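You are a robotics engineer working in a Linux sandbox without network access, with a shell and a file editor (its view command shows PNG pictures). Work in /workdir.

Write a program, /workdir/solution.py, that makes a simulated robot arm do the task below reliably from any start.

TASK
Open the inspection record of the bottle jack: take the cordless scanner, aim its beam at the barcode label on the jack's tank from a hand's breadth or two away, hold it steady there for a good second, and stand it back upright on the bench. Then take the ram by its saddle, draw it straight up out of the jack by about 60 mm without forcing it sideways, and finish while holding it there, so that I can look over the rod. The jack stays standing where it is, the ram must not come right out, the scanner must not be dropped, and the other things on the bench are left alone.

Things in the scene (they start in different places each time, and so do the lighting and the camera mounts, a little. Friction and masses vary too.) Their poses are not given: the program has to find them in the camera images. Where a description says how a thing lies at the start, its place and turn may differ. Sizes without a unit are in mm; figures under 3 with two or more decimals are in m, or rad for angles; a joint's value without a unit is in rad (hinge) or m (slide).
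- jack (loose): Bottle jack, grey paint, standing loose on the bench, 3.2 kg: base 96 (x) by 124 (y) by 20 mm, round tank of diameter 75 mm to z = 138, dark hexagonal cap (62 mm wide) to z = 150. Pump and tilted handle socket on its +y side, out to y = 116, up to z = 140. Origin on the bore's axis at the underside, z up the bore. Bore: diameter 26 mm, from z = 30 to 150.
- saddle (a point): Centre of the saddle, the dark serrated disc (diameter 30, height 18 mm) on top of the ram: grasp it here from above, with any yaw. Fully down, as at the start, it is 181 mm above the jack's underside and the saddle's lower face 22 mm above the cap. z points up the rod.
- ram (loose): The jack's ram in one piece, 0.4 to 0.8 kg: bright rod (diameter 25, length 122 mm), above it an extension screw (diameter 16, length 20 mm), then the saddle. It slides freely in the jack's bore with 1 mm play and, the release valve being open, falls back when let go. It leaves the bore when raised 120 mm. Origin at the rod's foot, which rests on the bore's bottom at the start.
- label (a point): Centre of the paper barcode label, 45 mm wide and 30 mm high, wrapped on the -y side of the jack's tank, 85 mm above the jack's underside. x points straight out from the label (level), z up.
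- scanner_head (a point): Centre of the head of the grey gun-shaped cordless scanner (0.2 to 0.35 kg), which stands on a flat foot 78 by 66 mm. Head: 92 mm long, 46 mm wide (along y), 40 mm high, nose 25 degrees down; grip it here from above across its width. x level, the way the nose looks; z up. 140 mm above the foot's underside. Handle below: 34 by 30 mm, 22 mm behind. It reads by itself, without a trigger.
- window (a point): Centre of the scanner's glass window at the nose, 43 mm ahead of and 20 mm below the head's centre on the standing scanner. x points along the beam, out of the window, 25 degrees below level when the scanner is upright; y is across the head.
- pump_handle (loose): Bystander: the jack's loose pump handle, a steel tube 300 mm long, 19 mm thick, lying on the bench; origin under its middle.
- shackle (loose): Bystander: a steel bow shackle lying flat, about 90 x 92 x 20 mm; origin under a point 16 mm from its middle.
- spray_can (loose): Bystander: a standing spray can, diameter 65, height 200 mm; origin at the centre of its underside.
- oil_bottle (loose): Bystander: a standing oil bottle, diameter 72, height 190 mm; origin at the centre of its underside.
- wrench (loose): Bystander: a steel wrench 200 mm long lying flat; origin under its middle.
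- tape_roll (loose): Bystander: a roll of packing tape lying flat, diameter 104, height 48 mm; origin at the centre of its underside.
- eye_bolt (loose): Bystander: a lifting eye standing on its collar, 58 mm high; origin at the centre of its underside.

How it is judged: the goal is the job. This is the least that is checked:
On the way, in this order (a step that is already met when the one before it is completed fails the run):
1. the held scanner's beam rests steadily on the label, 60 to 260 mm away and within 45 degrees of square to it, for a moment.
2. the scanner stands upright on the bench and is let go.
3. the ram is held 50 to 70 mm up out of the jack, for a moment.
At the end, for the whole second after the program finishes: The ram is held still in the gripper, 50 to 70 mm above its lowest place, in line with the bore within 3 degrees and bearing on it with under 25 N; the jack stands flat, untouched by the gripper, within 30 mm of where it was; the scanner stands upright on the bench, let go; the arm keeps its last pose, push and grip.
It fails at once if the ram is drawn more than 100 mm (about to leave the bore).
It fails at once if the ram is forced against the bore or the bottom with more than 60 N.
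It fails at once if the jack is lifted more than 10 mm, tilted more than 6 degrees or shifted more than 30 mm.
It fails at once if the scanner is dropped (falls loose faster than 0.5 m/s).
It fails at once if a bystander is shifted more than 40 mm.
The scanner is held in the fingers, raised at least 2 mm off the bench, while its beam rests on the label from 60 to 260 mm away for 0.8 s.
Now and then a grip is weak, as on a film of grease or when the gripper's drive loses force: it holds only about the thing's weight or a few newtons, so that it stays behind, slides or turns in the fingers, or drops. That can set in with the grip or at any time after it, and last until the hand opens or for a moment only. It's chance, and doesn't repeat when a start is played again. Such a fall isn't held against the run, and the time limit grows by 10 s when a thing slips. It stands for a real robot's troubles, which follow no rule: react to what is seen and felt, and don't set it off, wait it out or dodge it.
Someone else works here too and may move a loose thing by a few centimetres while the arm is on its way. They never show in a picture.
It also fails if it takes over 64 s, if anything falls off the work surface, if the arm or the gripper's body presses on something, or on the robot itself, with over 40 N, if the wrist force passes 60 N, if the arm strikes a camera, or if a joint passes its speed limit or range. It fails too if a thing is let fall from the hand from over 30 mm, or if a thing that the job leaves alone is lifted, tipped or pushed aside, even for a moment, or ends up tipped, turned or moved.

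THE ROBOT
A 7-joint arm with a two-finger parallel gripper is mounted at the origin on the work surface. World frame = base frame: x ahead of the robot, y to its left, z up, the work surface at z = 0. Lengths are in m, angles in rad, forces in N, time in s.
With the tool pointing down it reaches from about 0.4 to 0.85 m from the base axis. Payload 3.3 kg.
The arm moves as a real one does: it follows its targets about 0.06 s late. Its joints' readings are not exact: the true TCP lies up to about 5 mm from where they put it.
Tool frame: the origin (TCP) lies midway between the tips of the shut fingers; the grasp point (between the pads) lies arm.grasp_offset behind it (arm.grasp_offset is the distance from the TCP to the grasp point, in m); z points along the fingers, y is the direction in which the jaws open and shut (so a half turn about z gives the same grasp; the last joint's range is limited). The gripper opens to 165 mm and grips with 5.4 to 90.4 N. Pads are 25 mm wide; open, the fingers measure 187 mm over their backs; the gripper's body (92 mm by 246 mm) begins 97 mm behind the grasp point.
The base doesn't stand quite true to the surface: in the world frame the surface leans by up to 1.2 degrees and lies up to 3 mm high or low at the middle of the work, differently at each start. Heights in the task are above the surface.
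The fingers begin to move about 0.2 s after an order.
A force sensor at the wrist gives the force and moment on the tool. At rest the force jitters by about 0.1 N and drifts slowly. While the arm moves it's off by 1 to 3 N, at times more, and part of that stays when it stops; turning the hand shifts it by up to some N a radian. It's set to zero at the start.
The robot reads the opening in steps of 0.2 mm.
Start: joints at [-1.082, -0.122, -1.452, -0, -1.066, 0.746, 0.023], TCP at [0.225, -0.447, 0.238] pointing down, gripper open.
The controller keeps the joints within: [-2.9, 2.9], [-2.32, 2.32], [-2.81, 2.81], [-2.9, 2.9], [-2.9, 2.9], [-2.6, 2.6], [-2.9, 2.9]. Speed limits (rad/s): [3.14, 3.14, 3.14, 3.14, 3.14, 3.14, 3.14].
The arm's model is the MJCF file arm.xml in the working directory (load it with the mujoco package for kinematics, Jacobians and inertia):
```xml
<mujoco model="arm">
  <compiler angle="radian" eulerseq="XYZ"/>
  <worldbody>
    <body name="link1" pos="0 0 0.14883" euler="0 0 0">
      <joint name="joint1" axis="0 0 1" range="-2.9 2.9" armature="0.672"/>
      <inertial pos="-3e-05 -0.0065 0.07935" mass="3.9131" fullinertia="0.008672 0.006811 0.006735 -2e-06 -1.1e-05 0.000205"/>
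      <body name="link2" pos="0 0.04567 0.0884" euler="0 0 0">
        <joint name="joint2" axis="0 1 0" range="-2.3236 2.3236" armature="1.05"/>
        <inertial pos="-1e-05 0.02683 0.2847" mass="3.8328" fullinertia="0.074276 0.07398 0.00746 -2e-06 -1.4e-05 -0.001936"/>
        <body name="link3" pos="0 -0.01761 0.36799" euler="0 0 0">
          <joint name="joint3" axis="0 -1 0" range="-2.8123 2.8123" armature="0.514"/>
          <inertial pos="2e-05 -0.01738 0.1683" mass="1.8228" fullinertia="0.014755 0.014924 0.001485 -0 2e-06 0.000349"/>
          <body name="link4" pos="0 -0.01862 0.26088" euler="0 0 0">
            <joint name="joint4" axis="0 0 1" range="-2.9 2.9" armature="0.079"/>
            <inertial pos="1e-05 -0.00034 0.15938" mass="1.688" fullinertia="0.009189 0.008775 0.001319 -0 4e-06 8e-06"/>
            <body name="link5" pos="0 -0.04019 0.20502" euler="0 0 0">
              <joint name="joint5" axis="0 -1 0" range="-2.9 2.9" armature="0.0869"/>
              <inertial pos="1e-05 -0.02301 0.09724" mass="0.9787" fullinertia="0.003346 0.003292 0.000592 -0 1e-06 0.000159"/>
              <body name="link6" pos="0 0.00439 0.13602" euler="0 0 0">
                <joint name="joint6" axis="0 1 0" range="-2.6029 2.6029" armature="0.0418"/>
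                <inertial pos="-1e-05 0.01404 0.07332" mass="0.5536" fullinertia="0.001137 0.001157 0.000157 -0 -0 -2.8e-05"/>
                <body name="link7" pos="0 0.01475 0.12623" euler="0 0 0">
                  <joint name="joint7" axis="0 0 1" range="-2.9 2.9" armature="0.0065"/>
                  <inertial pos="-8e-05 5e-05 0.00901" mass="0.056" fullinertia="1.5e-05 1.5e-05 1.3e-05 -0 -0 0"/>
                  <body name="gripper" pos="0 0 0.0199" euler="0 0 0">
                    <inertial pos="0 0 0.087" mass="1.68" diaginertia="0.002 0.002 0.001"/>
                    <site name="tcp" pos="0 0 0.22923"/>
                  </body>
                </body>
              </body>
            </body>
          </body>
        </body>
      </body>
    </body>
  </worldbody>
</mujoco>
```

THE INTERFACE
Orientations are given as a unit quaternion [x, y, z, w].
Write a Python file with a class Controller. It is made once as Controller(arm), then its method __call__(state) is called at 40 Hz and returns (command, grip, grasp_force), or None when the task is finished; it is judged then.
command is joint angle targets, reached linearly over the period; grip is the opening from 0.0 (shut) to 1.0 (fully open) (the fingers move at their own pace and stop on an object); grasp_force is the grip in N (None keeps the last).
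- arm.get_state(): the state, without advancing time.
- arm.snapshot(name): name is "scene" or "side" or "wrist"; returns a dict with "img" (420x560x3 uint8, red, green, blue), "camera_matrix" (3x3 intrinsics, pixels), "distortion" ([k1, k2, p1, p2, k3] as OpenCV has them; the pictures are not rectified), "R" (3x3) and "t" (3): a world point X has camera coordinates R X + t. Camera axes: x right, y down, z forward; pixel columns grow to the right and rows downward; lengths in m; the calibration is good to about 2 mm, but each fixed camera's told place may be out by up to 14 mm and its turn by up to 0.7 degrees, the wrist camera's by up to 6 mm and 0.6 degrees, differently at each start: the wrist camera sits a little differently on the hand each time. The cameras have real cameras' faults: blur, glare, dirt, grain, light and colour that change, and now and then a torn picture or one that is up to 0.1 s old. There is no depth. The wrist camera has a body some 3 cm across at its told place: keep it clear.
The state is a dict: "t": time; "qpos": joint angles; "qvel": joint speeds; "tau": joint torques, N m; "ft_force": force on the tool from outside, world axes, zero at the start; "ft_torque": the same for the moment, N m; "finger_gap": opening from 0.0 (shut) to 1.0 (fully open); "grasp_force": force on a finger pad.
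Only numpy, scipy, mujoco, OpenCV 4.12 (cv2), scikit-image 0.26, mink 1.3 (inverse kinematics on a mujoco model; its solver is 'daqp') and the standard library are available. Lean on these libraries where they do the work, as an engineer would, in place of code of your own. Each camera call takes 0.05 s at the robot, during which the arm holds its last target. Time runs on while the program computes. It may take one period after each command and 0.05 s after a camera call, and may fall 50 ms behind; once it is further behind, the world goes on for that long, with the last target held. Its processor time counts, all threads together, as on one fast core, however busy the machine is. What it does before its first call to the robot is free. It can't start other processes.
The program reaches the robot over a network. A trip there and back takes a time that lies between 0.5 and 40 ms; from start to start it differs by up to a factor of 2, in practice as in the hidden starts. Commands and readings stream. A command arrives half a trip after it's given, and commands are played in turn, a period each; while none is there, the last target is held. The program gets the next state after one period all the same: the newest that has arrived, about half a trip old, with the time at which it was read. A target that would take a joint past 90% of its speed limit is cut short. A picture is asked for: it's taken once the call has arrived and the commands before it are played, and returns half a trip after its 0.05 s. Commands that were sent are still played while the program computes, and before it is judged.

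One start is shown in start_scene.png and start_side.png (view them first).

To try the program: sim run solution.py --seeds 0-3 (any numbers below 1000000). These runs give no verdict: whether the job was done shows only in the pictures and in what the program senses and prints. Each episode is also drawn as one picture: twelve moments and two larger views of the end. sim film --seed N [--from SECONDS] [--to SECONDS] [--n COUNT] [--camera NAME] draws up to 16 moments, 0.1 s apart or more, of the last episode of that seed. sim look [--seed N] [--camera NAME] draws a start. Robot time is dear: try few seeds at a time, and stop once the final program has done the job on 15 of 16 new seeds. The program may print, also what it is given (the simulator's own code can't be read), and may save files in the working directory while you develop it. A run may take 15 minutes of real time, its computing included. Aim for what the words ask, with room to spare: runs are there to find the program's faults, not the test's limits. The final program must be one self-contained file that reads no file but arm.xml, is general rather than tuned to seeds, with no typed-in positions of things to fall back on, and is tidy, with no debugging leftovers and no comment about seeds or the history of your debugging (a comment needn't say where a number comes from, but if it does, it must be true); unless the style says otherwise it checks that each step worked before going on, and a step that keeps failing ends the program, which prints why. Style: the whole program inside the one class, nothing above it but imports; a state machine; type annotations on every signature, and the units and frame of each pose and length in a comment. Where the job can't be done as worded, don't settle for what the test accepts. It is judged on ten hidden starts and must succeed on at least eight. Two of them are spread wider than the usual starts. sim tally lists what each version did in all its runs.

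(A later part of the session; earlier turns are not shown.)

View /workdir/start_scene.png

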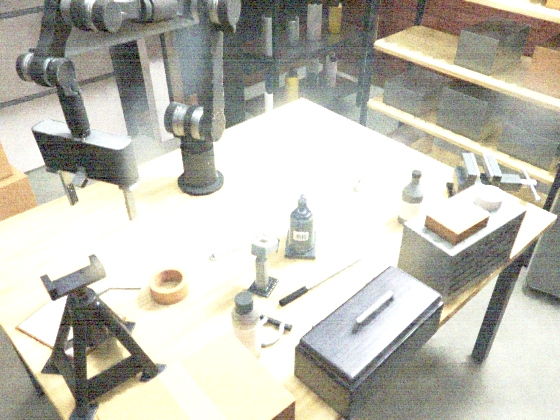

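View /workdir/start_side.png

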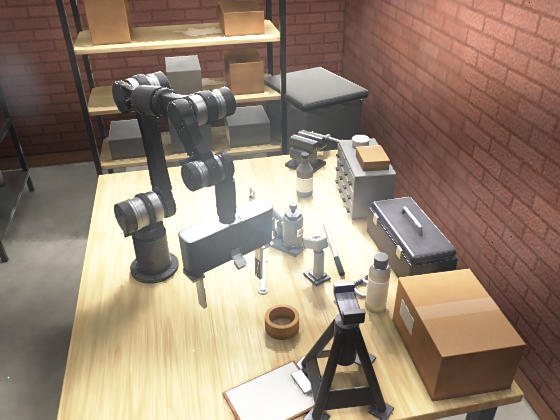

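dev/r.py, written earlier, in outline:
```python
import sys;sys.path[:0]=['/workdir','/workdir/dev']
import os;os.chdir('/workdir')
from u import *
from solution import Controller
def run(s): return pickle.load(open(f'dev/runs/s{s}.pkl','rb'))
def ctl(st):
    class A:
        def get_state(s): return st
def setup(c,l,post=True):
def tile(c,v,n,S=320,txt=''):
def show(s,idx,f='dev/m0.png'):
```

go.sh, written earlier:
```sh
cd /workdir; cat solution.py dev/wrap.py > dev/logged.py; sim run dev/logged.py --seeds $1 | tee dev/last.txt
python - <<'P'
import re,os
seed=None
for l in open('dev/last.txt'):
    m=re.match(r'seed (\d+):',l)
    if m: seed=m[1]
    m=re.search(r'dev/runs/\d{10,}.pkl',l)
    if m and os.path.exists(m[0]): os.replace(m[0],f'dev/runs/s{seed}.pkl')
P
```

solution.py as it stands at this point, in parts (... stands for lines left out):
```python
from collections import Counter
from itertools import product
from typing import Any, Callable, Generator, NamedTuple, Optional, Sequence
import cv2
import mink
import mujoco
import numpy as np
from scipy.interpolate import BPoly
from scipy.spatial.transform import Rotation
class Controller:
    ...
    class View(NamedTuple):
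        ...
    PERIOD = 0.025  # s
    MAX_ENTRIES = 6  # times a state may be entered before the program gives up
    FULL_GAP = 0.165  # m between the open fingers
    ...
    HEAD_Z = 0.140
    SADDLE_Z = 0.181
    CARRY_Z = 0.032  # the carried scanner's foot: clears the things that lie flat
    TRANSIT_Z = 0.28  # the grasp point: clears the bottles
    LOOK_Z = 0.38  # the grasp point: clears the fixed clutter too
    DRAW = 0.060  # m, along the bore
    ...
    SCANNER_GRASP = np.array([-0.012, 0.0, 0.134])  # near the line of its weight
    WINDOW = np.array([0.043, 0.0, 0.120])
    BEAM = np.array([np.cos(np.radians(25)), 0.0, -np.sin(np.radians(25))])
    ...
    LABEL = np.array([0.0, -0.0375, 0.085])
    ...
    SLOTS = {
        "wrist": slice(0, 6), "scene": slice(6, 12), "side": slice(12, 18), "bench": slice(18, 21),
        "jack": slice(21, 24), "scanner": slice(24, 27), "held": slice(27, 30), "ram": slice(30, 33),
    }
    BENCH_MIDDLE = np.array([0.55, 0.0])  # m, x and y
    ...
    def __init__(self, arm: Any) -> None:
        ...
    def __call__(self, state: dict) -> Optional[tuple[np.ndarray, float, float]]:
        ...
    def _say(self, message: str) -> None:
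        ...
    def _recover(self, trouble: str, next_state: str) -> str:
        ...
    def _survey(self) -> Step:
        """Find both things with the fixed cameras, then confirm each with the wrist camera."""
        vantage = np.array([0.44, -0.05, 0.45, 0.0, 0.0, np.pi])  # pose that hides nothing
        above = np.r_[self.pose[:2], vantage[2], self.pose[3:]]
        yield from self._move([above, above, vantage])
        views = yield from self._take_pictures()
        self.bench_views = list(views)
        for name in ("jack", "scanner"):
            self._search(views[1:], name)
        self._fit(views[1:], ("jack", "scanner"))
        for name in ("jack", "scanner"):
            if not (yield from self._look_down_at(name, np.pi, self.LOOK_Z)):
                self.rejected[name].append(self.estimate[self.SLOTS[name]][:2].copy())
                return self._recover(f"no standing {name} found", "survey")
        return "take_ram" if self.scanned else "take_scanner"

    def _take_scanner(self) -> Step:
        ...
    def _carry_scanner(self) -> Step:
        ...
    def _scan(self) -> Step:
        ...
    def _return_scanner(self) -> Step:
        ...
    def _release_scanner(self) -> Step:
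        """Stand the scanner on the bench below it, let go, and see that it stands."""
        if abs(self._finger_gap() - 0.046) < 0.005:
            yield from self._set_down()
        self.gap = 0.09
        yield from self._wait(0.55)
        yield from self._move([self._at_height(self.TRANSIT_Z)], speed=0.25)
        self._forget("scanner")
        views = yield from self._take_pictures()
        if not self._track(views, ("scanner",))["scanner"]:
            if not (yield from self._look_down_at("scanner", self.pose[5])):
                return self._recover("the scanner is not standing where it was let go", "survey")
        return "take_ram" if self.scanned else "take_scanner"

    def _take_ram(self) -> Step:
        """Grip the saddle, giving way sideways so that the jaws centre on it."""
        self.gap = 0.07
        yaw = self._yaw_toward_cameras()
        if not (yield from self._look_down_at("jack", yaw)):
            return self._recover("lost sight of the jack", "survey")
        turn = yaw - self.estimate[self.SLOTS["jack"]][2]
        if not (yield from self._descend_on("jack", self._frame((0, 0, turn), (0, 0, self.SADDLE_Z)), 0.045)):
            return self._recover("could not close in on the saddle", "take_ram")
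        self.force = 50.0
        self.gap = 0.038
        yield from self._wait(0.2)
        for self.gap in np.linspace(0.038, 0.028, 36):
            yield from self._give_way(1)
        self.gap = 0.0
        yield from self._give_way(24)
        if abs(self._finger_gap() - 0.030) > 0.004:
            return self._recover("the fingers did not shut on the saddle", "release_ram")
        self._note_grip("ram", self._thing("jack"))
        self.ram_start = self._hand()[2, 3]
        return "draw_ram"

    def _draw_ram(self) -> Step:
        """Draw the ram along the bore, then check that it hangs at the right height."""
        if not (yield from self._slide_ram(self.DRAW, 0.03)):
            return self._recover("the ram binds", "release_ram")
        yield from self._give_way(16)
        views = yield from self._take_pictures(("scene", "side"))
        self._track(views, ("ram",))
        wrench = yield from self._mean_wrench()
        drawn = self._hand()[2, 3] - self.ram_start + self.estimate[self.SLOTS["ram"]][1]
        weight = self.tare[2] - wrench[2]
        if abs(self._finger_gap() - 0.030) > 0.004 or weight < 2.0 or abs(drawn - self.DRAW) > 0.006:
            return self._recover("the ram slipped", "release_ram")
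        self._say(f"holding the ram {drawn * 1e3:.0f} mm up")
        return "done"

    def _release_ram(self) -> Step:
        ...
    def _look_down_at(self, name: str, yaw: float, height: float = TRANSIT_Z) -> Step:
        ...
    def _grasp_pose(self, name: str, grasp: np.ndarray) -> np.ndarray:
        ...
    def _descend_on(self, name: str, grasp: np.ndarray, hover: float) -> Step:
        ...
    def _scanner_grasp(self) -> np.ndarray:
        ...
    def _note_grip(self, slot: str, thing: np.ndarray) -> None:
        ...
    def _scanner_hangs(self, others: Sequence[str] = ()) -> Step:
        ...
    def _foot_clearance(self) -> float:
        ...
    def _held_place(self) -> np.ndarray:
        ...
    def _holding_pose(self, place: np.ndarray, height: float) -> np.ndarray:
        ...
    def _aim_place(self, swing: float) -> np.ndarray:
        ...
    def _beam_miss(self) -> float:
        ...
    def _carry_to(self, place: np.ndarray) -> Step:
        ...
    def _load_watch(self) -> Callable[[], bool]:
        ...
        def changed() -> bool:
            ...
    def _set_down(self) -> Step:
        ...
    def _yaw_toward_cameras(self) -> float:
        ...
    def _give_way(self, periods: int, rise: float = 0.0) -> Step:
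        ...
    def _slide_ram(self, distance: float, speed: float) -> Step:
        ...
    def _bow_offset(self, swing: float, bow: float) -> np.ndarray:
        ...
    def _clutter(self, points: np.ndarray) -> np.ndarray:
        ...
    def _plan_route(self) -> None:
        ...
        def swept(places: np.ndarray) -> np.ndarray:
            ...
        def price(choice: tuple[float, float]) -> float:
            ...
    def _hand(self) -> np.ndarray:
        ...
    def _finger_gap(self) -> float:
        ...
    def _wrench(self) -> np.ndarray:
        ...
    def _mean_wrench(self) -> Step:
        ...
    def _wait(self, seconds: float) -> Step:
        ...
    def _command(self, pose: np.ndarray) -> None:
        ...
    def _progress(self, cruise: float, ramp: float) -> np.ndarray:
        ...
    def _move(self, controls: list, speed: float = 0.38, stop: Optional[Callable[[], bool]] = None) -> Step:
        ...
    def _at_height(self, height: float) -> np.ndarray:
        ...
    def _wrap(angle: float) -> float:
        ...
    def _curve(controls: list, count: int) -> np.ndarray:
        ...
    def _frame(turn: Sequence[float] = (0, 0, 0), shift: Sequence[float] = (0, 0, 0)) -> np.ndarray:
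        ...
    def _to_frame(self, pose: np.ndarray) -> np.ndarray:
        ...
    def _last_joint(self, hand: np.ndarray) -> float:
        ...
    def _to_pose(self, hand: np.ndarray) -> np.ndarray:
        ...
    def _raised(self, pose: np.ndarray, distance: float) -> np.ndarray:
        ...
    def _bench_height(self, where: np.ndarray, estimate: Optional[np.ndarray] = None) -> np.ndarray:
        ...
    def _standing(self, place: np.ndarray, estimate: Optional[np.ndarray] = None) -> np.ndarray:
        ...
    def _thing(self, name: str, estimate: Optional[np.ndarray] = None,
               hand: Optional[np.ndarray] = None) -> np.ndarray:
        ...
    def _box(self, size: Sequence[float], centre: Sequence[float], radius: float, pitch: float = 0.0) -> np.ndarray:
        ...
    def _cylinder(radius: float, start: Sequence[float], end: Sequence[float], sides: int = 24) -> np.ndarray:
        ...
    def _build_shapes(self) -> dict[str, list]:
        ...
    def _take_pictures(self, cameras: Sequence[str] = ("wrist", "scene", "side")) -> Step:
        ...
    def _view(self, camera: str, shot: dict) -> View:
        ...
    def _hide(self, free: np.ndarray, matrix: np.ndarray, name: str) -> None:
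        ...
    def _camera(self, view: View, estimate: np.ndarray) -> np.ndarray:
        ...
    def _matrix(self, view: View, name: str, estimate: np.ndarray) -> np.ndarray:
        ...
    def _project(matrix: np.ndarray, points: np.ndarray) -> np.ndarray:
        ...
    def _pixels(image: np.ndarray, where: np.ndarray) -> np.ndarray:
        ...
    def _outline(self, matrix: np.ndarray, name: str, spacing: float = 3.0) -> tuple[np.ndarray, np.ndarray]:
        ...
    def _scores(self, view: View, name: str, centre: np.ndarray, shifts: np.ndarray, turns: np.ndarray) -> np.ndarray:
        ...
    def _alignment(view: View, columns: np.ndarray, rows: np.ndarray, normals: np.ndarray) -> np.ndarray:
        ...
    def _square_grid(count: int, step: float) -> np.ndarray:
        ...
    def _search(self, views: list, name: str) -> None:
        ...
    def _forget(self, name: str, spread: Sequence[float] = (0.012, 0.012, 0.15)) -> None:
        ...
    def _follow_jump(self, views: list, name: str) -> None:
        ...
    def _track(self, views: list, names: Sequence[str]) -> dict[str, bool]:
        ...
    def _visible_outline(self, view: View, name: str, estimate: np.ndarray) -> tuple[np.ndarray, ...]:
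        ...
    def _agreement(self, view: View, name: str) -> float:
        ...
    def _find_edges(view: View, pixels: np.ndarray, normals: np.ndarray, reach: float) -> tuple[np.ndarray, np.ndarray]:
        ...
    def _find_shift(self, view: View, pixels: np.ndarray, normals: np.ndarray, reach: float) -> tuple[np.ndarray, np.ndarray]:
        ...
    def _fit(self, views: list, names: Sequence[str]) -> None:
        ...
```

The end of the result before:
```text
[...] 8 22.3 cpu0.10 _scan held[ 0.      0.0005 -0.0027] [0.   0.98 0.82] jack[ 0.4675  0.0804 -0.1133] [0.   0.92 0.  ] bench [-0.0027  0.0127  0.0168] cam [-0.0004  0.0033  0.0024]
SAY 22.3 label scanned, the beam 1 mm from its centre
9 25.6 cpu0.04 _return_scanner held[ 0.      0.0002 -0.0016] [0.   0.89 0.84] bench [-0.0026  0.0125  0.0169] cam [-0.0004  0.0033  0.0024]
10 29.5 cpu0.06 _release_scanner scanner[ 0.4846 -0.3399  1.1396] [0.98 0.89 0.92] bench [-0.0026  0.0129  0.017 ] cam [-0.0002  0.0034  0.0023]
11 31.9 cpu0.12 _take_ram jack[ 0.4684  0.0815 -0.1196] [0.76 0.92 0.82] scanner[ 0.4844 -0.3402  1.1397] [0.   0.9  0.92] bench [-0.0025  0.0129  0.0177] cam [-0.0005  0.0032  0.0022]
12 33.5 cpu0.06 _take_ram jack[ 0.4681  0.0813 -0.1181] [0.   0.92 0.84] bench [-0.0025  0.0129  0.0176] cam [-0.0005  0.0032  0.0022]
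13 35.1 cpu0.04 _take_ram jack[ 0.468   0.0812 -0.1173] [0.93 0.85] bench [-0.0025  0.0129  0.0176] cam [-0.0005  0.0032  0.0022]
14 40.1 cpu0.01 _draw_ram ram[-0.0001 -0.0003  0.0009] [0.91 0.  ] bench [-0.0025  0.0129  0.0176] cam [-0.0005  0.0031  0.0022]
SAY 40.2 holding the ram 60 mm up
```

```bash
cd /workdir/dev; python -c "
from r import *
show(2,[2,5,7,11,13,14]);forces(2,13)"
```

View /workdir/pics/film_11_2.png

View /workdir/dev/m0.png

View /workdir/dev/m1.png

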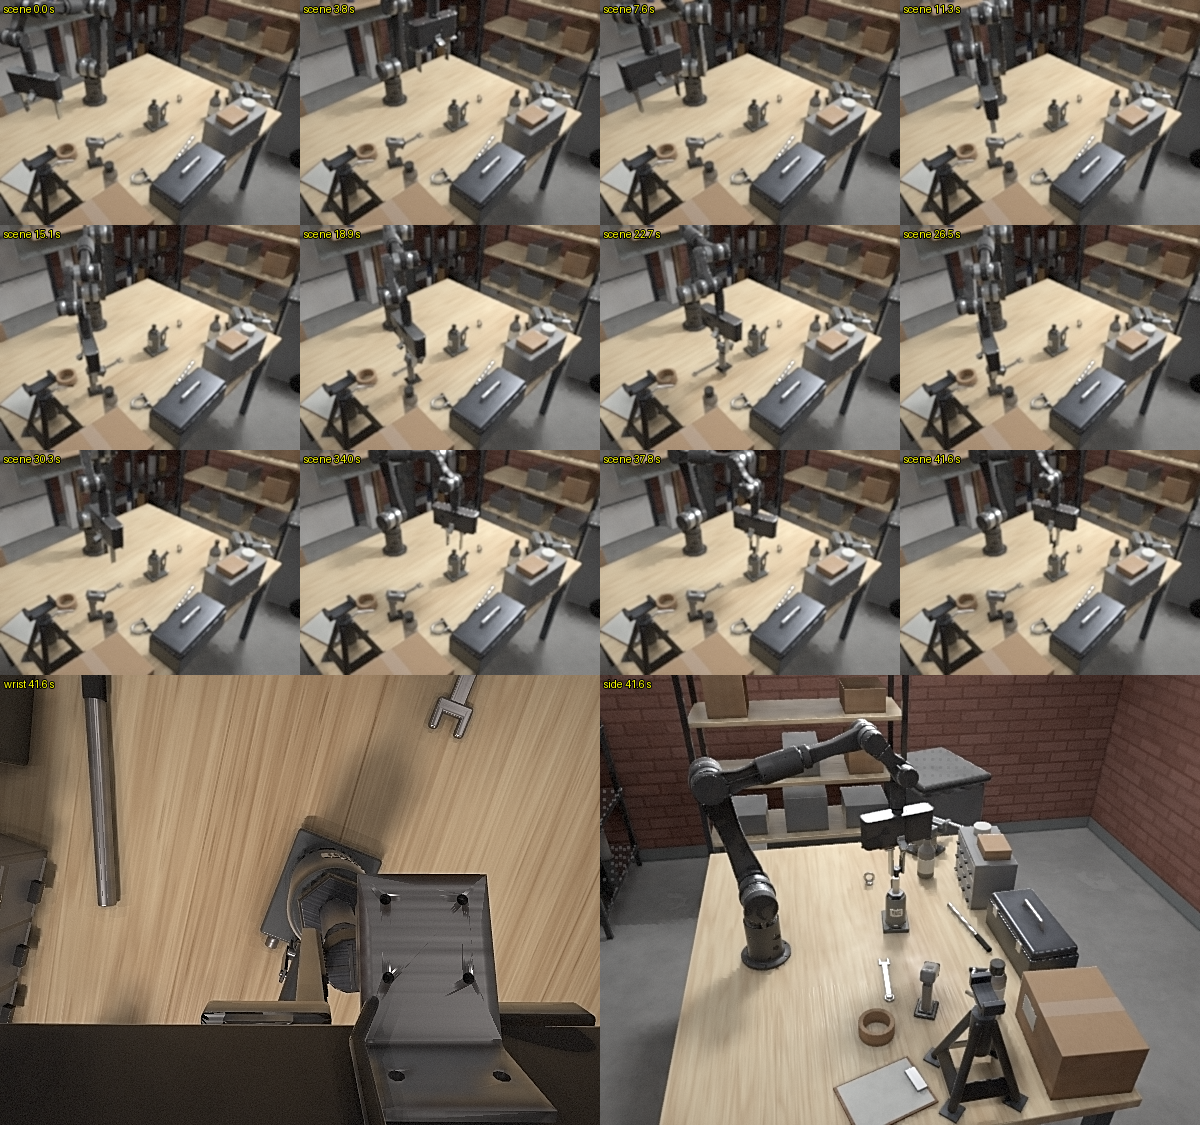

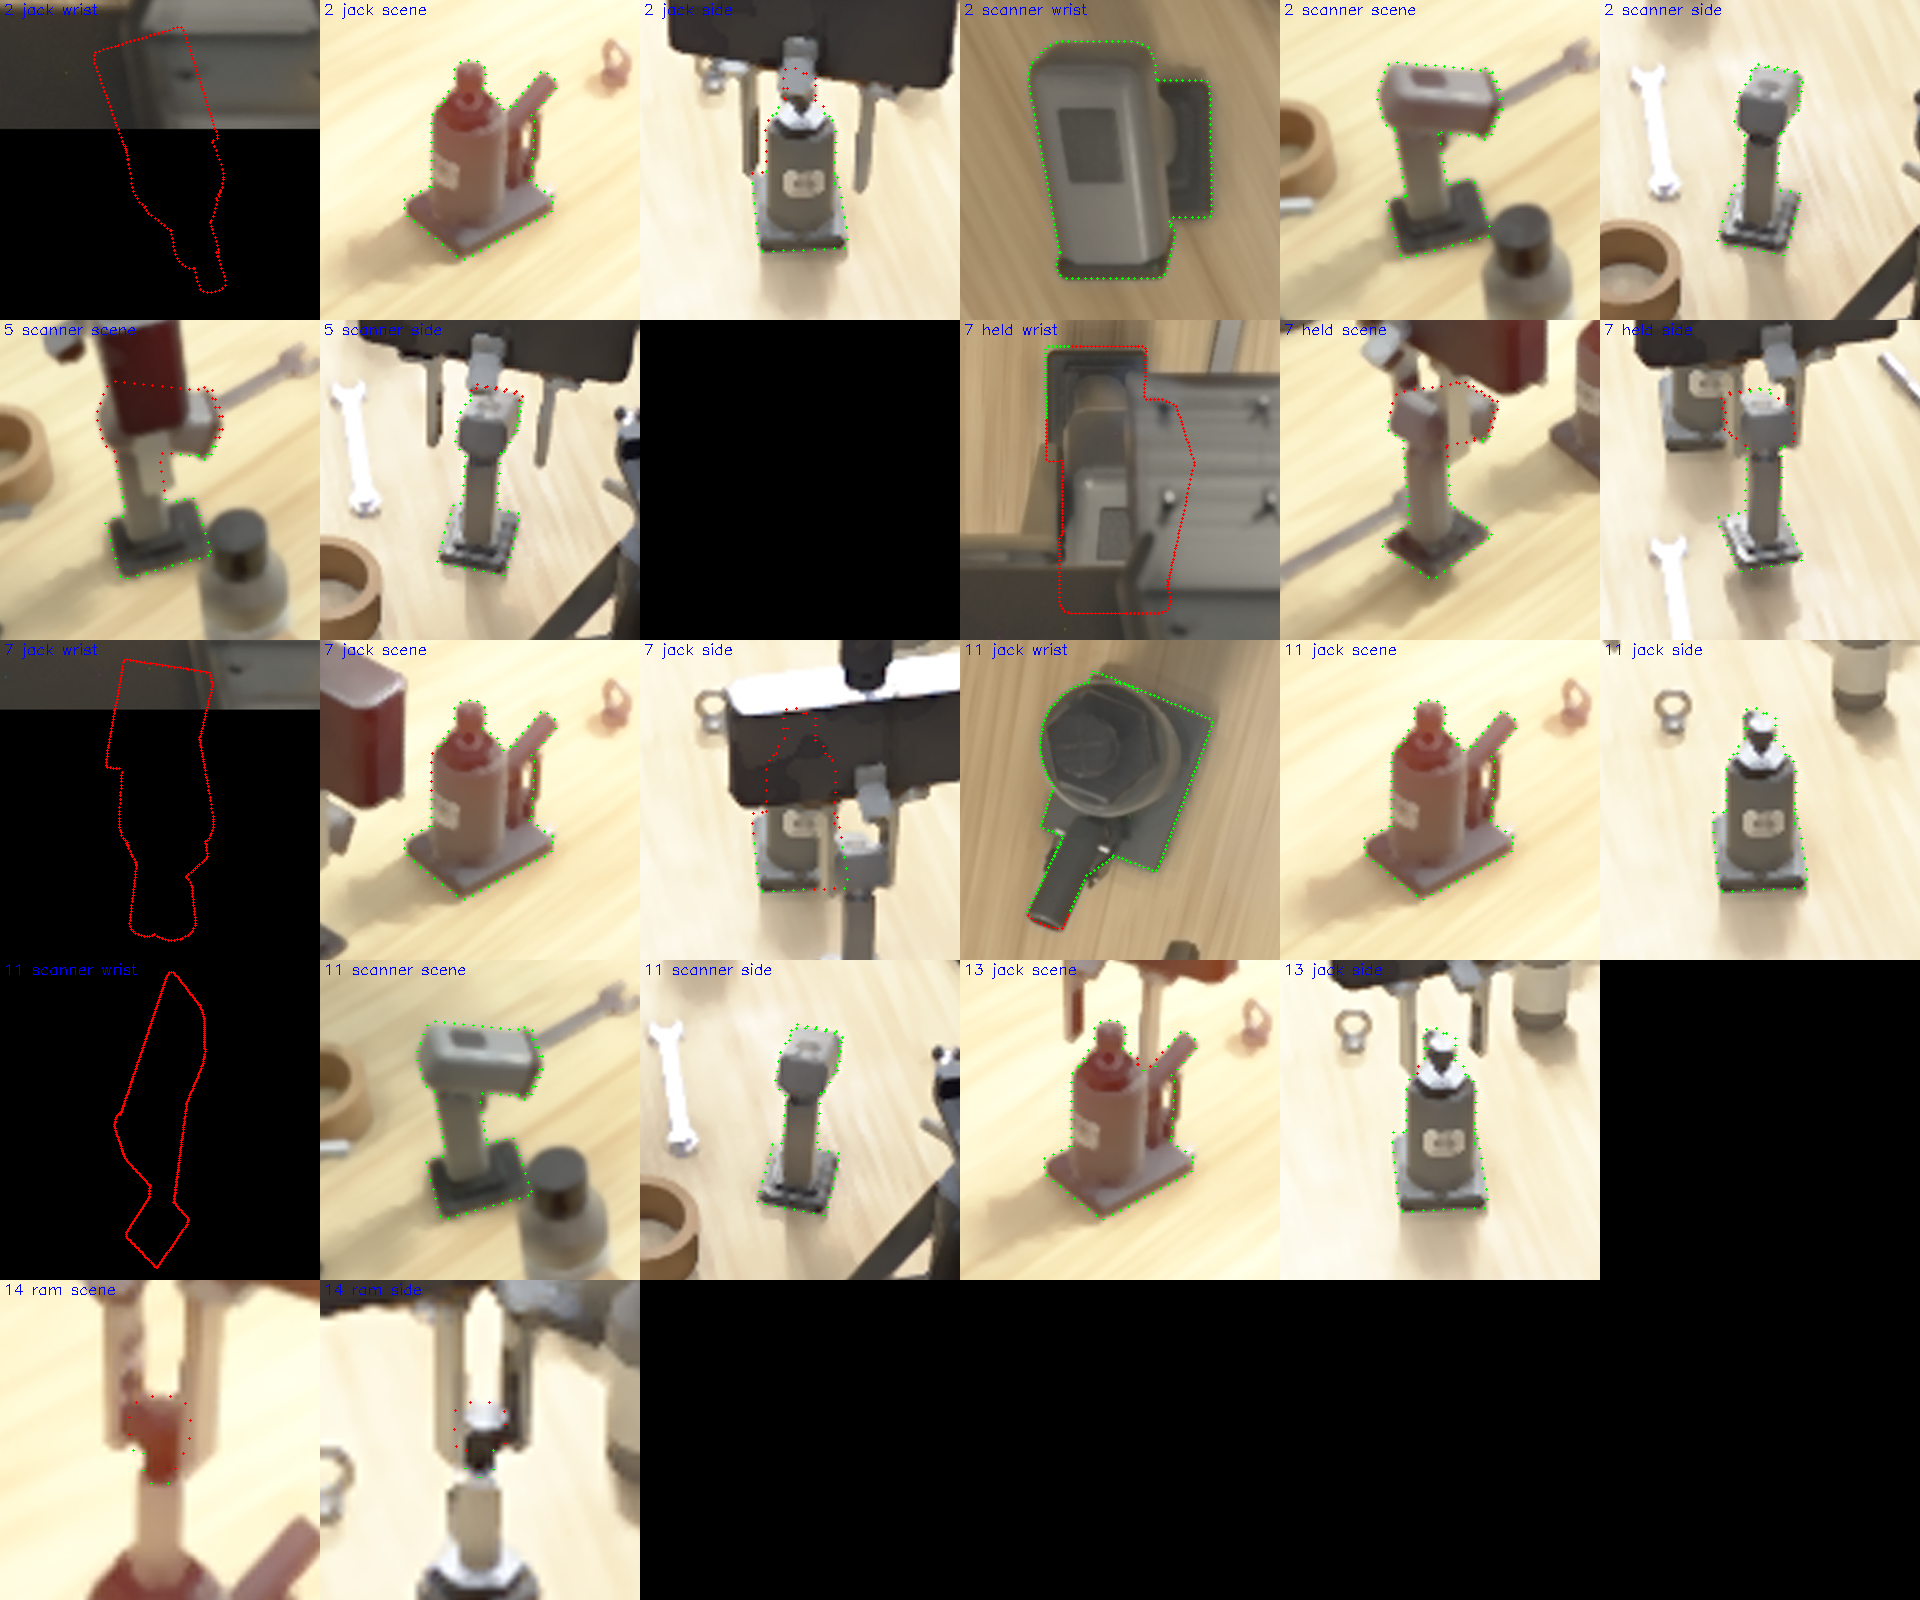

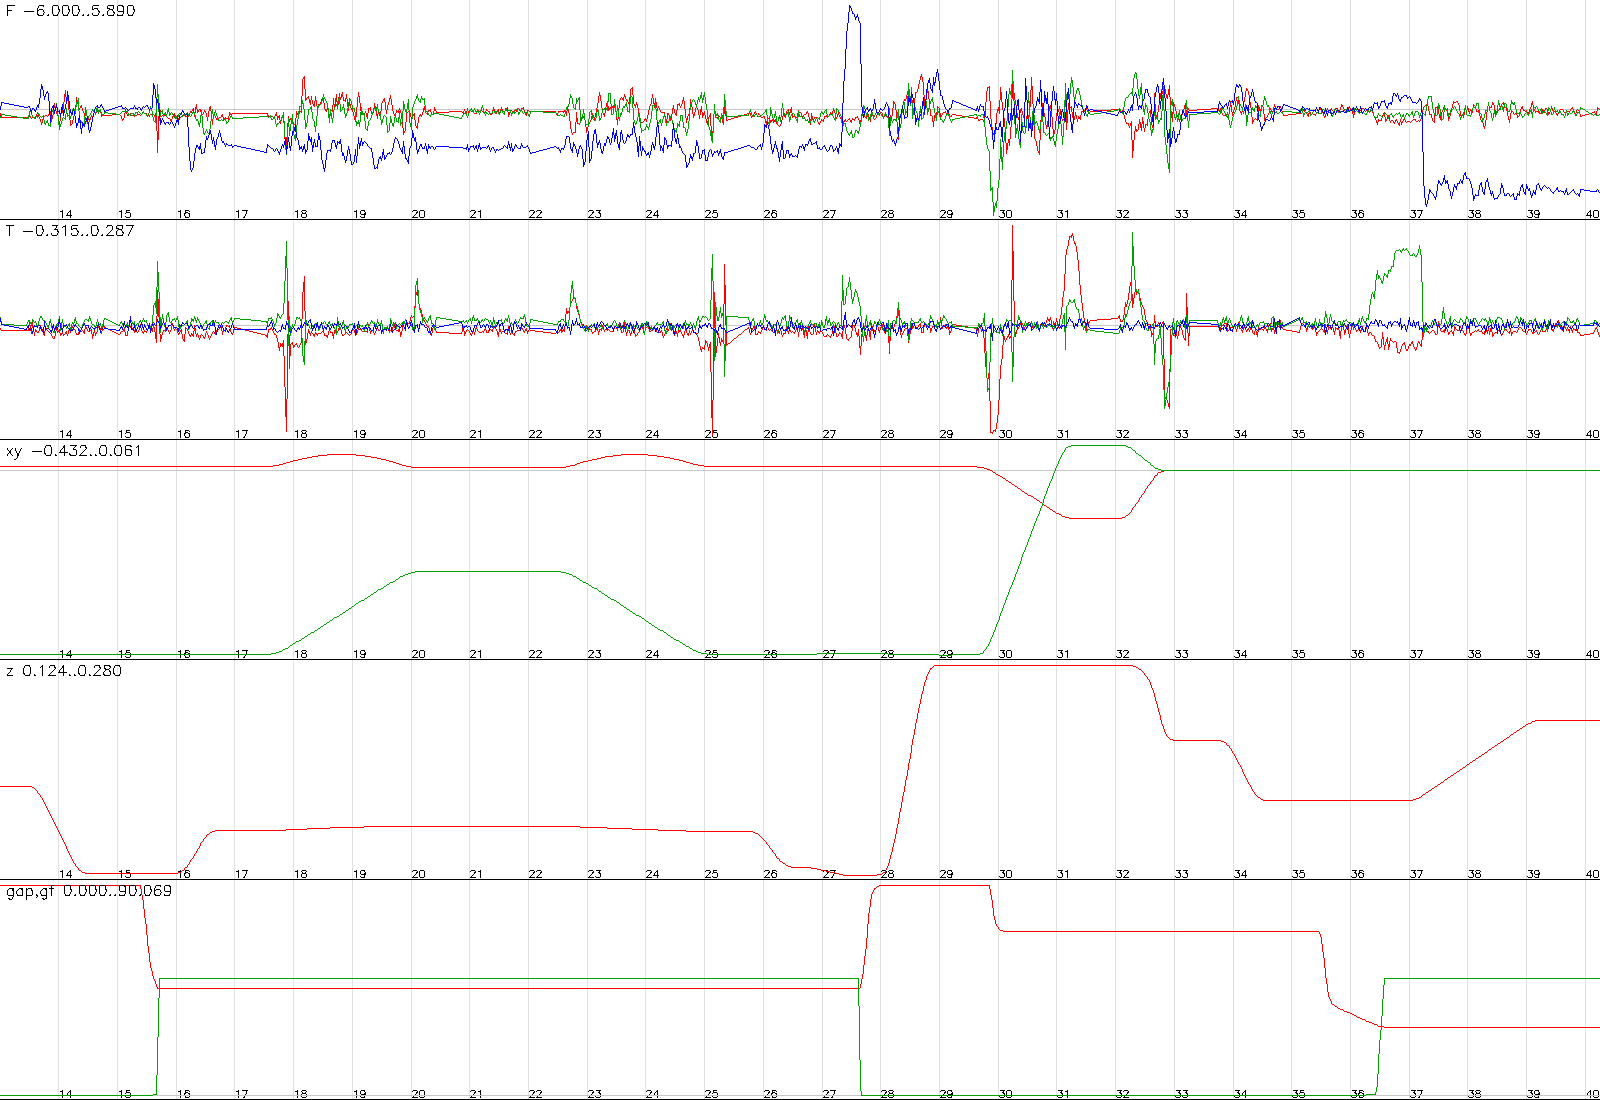

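```bash
cd /workdir; python - <<'E'
s=open('solution.py').read()
s=s.replace('''        self.ram_start = self._hand()[2, 3]
''','''        self.ram_start = self._hand()[2, 3]
        self._track((yield from self._take_pictures()), ("ram",))
''').replace('''        views = yield from self._take_pictures(("scene", "side"))
        self._track(views, ("ram",))''','''        views = yield from self._take_pictures()
        self._track(views, ("ram",))''')
open('solution.py','w').write(s)
E
bash dev/go.sh 0,1,3,4,5,7
```

```text
seed 0: ran (43.13 s, 4.62 s of it while the program computed)
  peaks (forces smoothed over 0.04 s; joint_speed as a share of its limit): {'wrist_N': 7.51, 'joint_speed': 0.69}
  printed:
     21.2 s: label scanned, the beam 1 mm from its centre
     41.8 s: holding the ram 61 mm up
    dev/runs/1799223402539441653.pkl
seed 1: stopped at 64.00 s: out of time (64.0 s, 6.59 s of it while the program computed)
  peaks (forces smoothed over 0.04 s; joint_speed as a share of its limit): {'wrist_N': 5.66, 'joint_speed': 0.64}
  printed:
     21.2 s: label scanned, the beam 1 mm from its centre
    35.7 jump ram [ 0.    -0.024  0.   ]
     39.1 s: the ram slipped; going to 'release_ram'
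    48.1 jump ram [ 0.    -0.024  0.   ]
     51.7 s: the ram slipped; going to 'release_ram'
    61.0 jump ram [ 0.    -0.024  0.   ]
    dev/runs/1799223437080666346.pkl
seed 3: stopped at 64.00 s: out of time (64.0 s, 6.69 s of it while the program computed)
  peaks (forces smoothed over 0.04 s; joint_speed as a share of its limit): {'wrist_N': 8.6, 'joint_speed': 0.63}; upsets: ['scanner was moved 25 mm at 10.8 s']
  printed:
    12.1 jump scanner [-0.012  0.02   0.   ]
     23.4 s: label scanned, the beam 2 mm from its centre
    42.6 jump ram [ 0.    -0.024  0.   ]
     42.8 s: the ram slipped; going to 'release_ram'
    55.3 jump ram [ 0.    -0.024  0.   ]
     55.5 s: the ram slipped; going to 'release_ram'
    dev/runs/1799223432621695887.pkl
seed 4: ran (44.04 s, 5.47 s of it while the program computed)
  peaks (forces smoothed over 0.04 s; joint_speed as a share of its limit): {'wrist_N': 7.73, 'joint_speed': 0.65}
  printed:
     21.7 s: label scanned, the beam 1 mm from its centre
     42.7 s: holding the ram 60 mm up
    dev/runs/1799223403272618762.pkl
seed 5: stopped at 64.00 s: out of time (64.0 s, 4.72 s of it while the program computed)
  peaks (forces smoothed over 0.04 s; joint_speed as a share of its limit): {'wrist_N': 5.64, 'joint_speed': 0.67}
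  printed:
     19.7 s: label scanned, the beam 1 mm from its centre
    36.3 jump ram [ 0.    -0.022  0.   ]
     36.4 s: the ram slipped; going to 'release_ram'
    48.8 jump ram [ 0.    -0.024  0.   ]
     48.9 s: the ram slipped; going to 'release_ram'
    61.3 jump ram [ 0.    -0.024  0.   ]
     61.4 s: the ram slipped; going to 'release_ram'
    dev/runs/1799223496326023440.pkl
seed 7: ran (44.5 s, 4.0 s of it while the program computed)
  peaks (forces smoothed over 0.04 s; joint_speed as a share of its limit): {'wrist_N': 6.36, 'joint_speed': 0.64}
  printed:
     22.9 s: label scanned, the beam 4 mm from its centre
     43.1 s: holding the ram 60 mm up
    dev/runs/1799223470894236199.pkl
seed 0 drawn, picture: /workdir/pics/film_17_0.png
seed 1 drawn, picture: /workdir/pics/film_17_1.png
seed 3 drawn, picture: /workdir/pics/film_17_3.png
seed 4 drawn, picture: /workdir/pics/film_17_4.png
seed 5 drawn, picture: /workdir/pics/film_17_5.png
seed 7 drawn, picture: /workdir/pics/film_17_7.png
6 run
```

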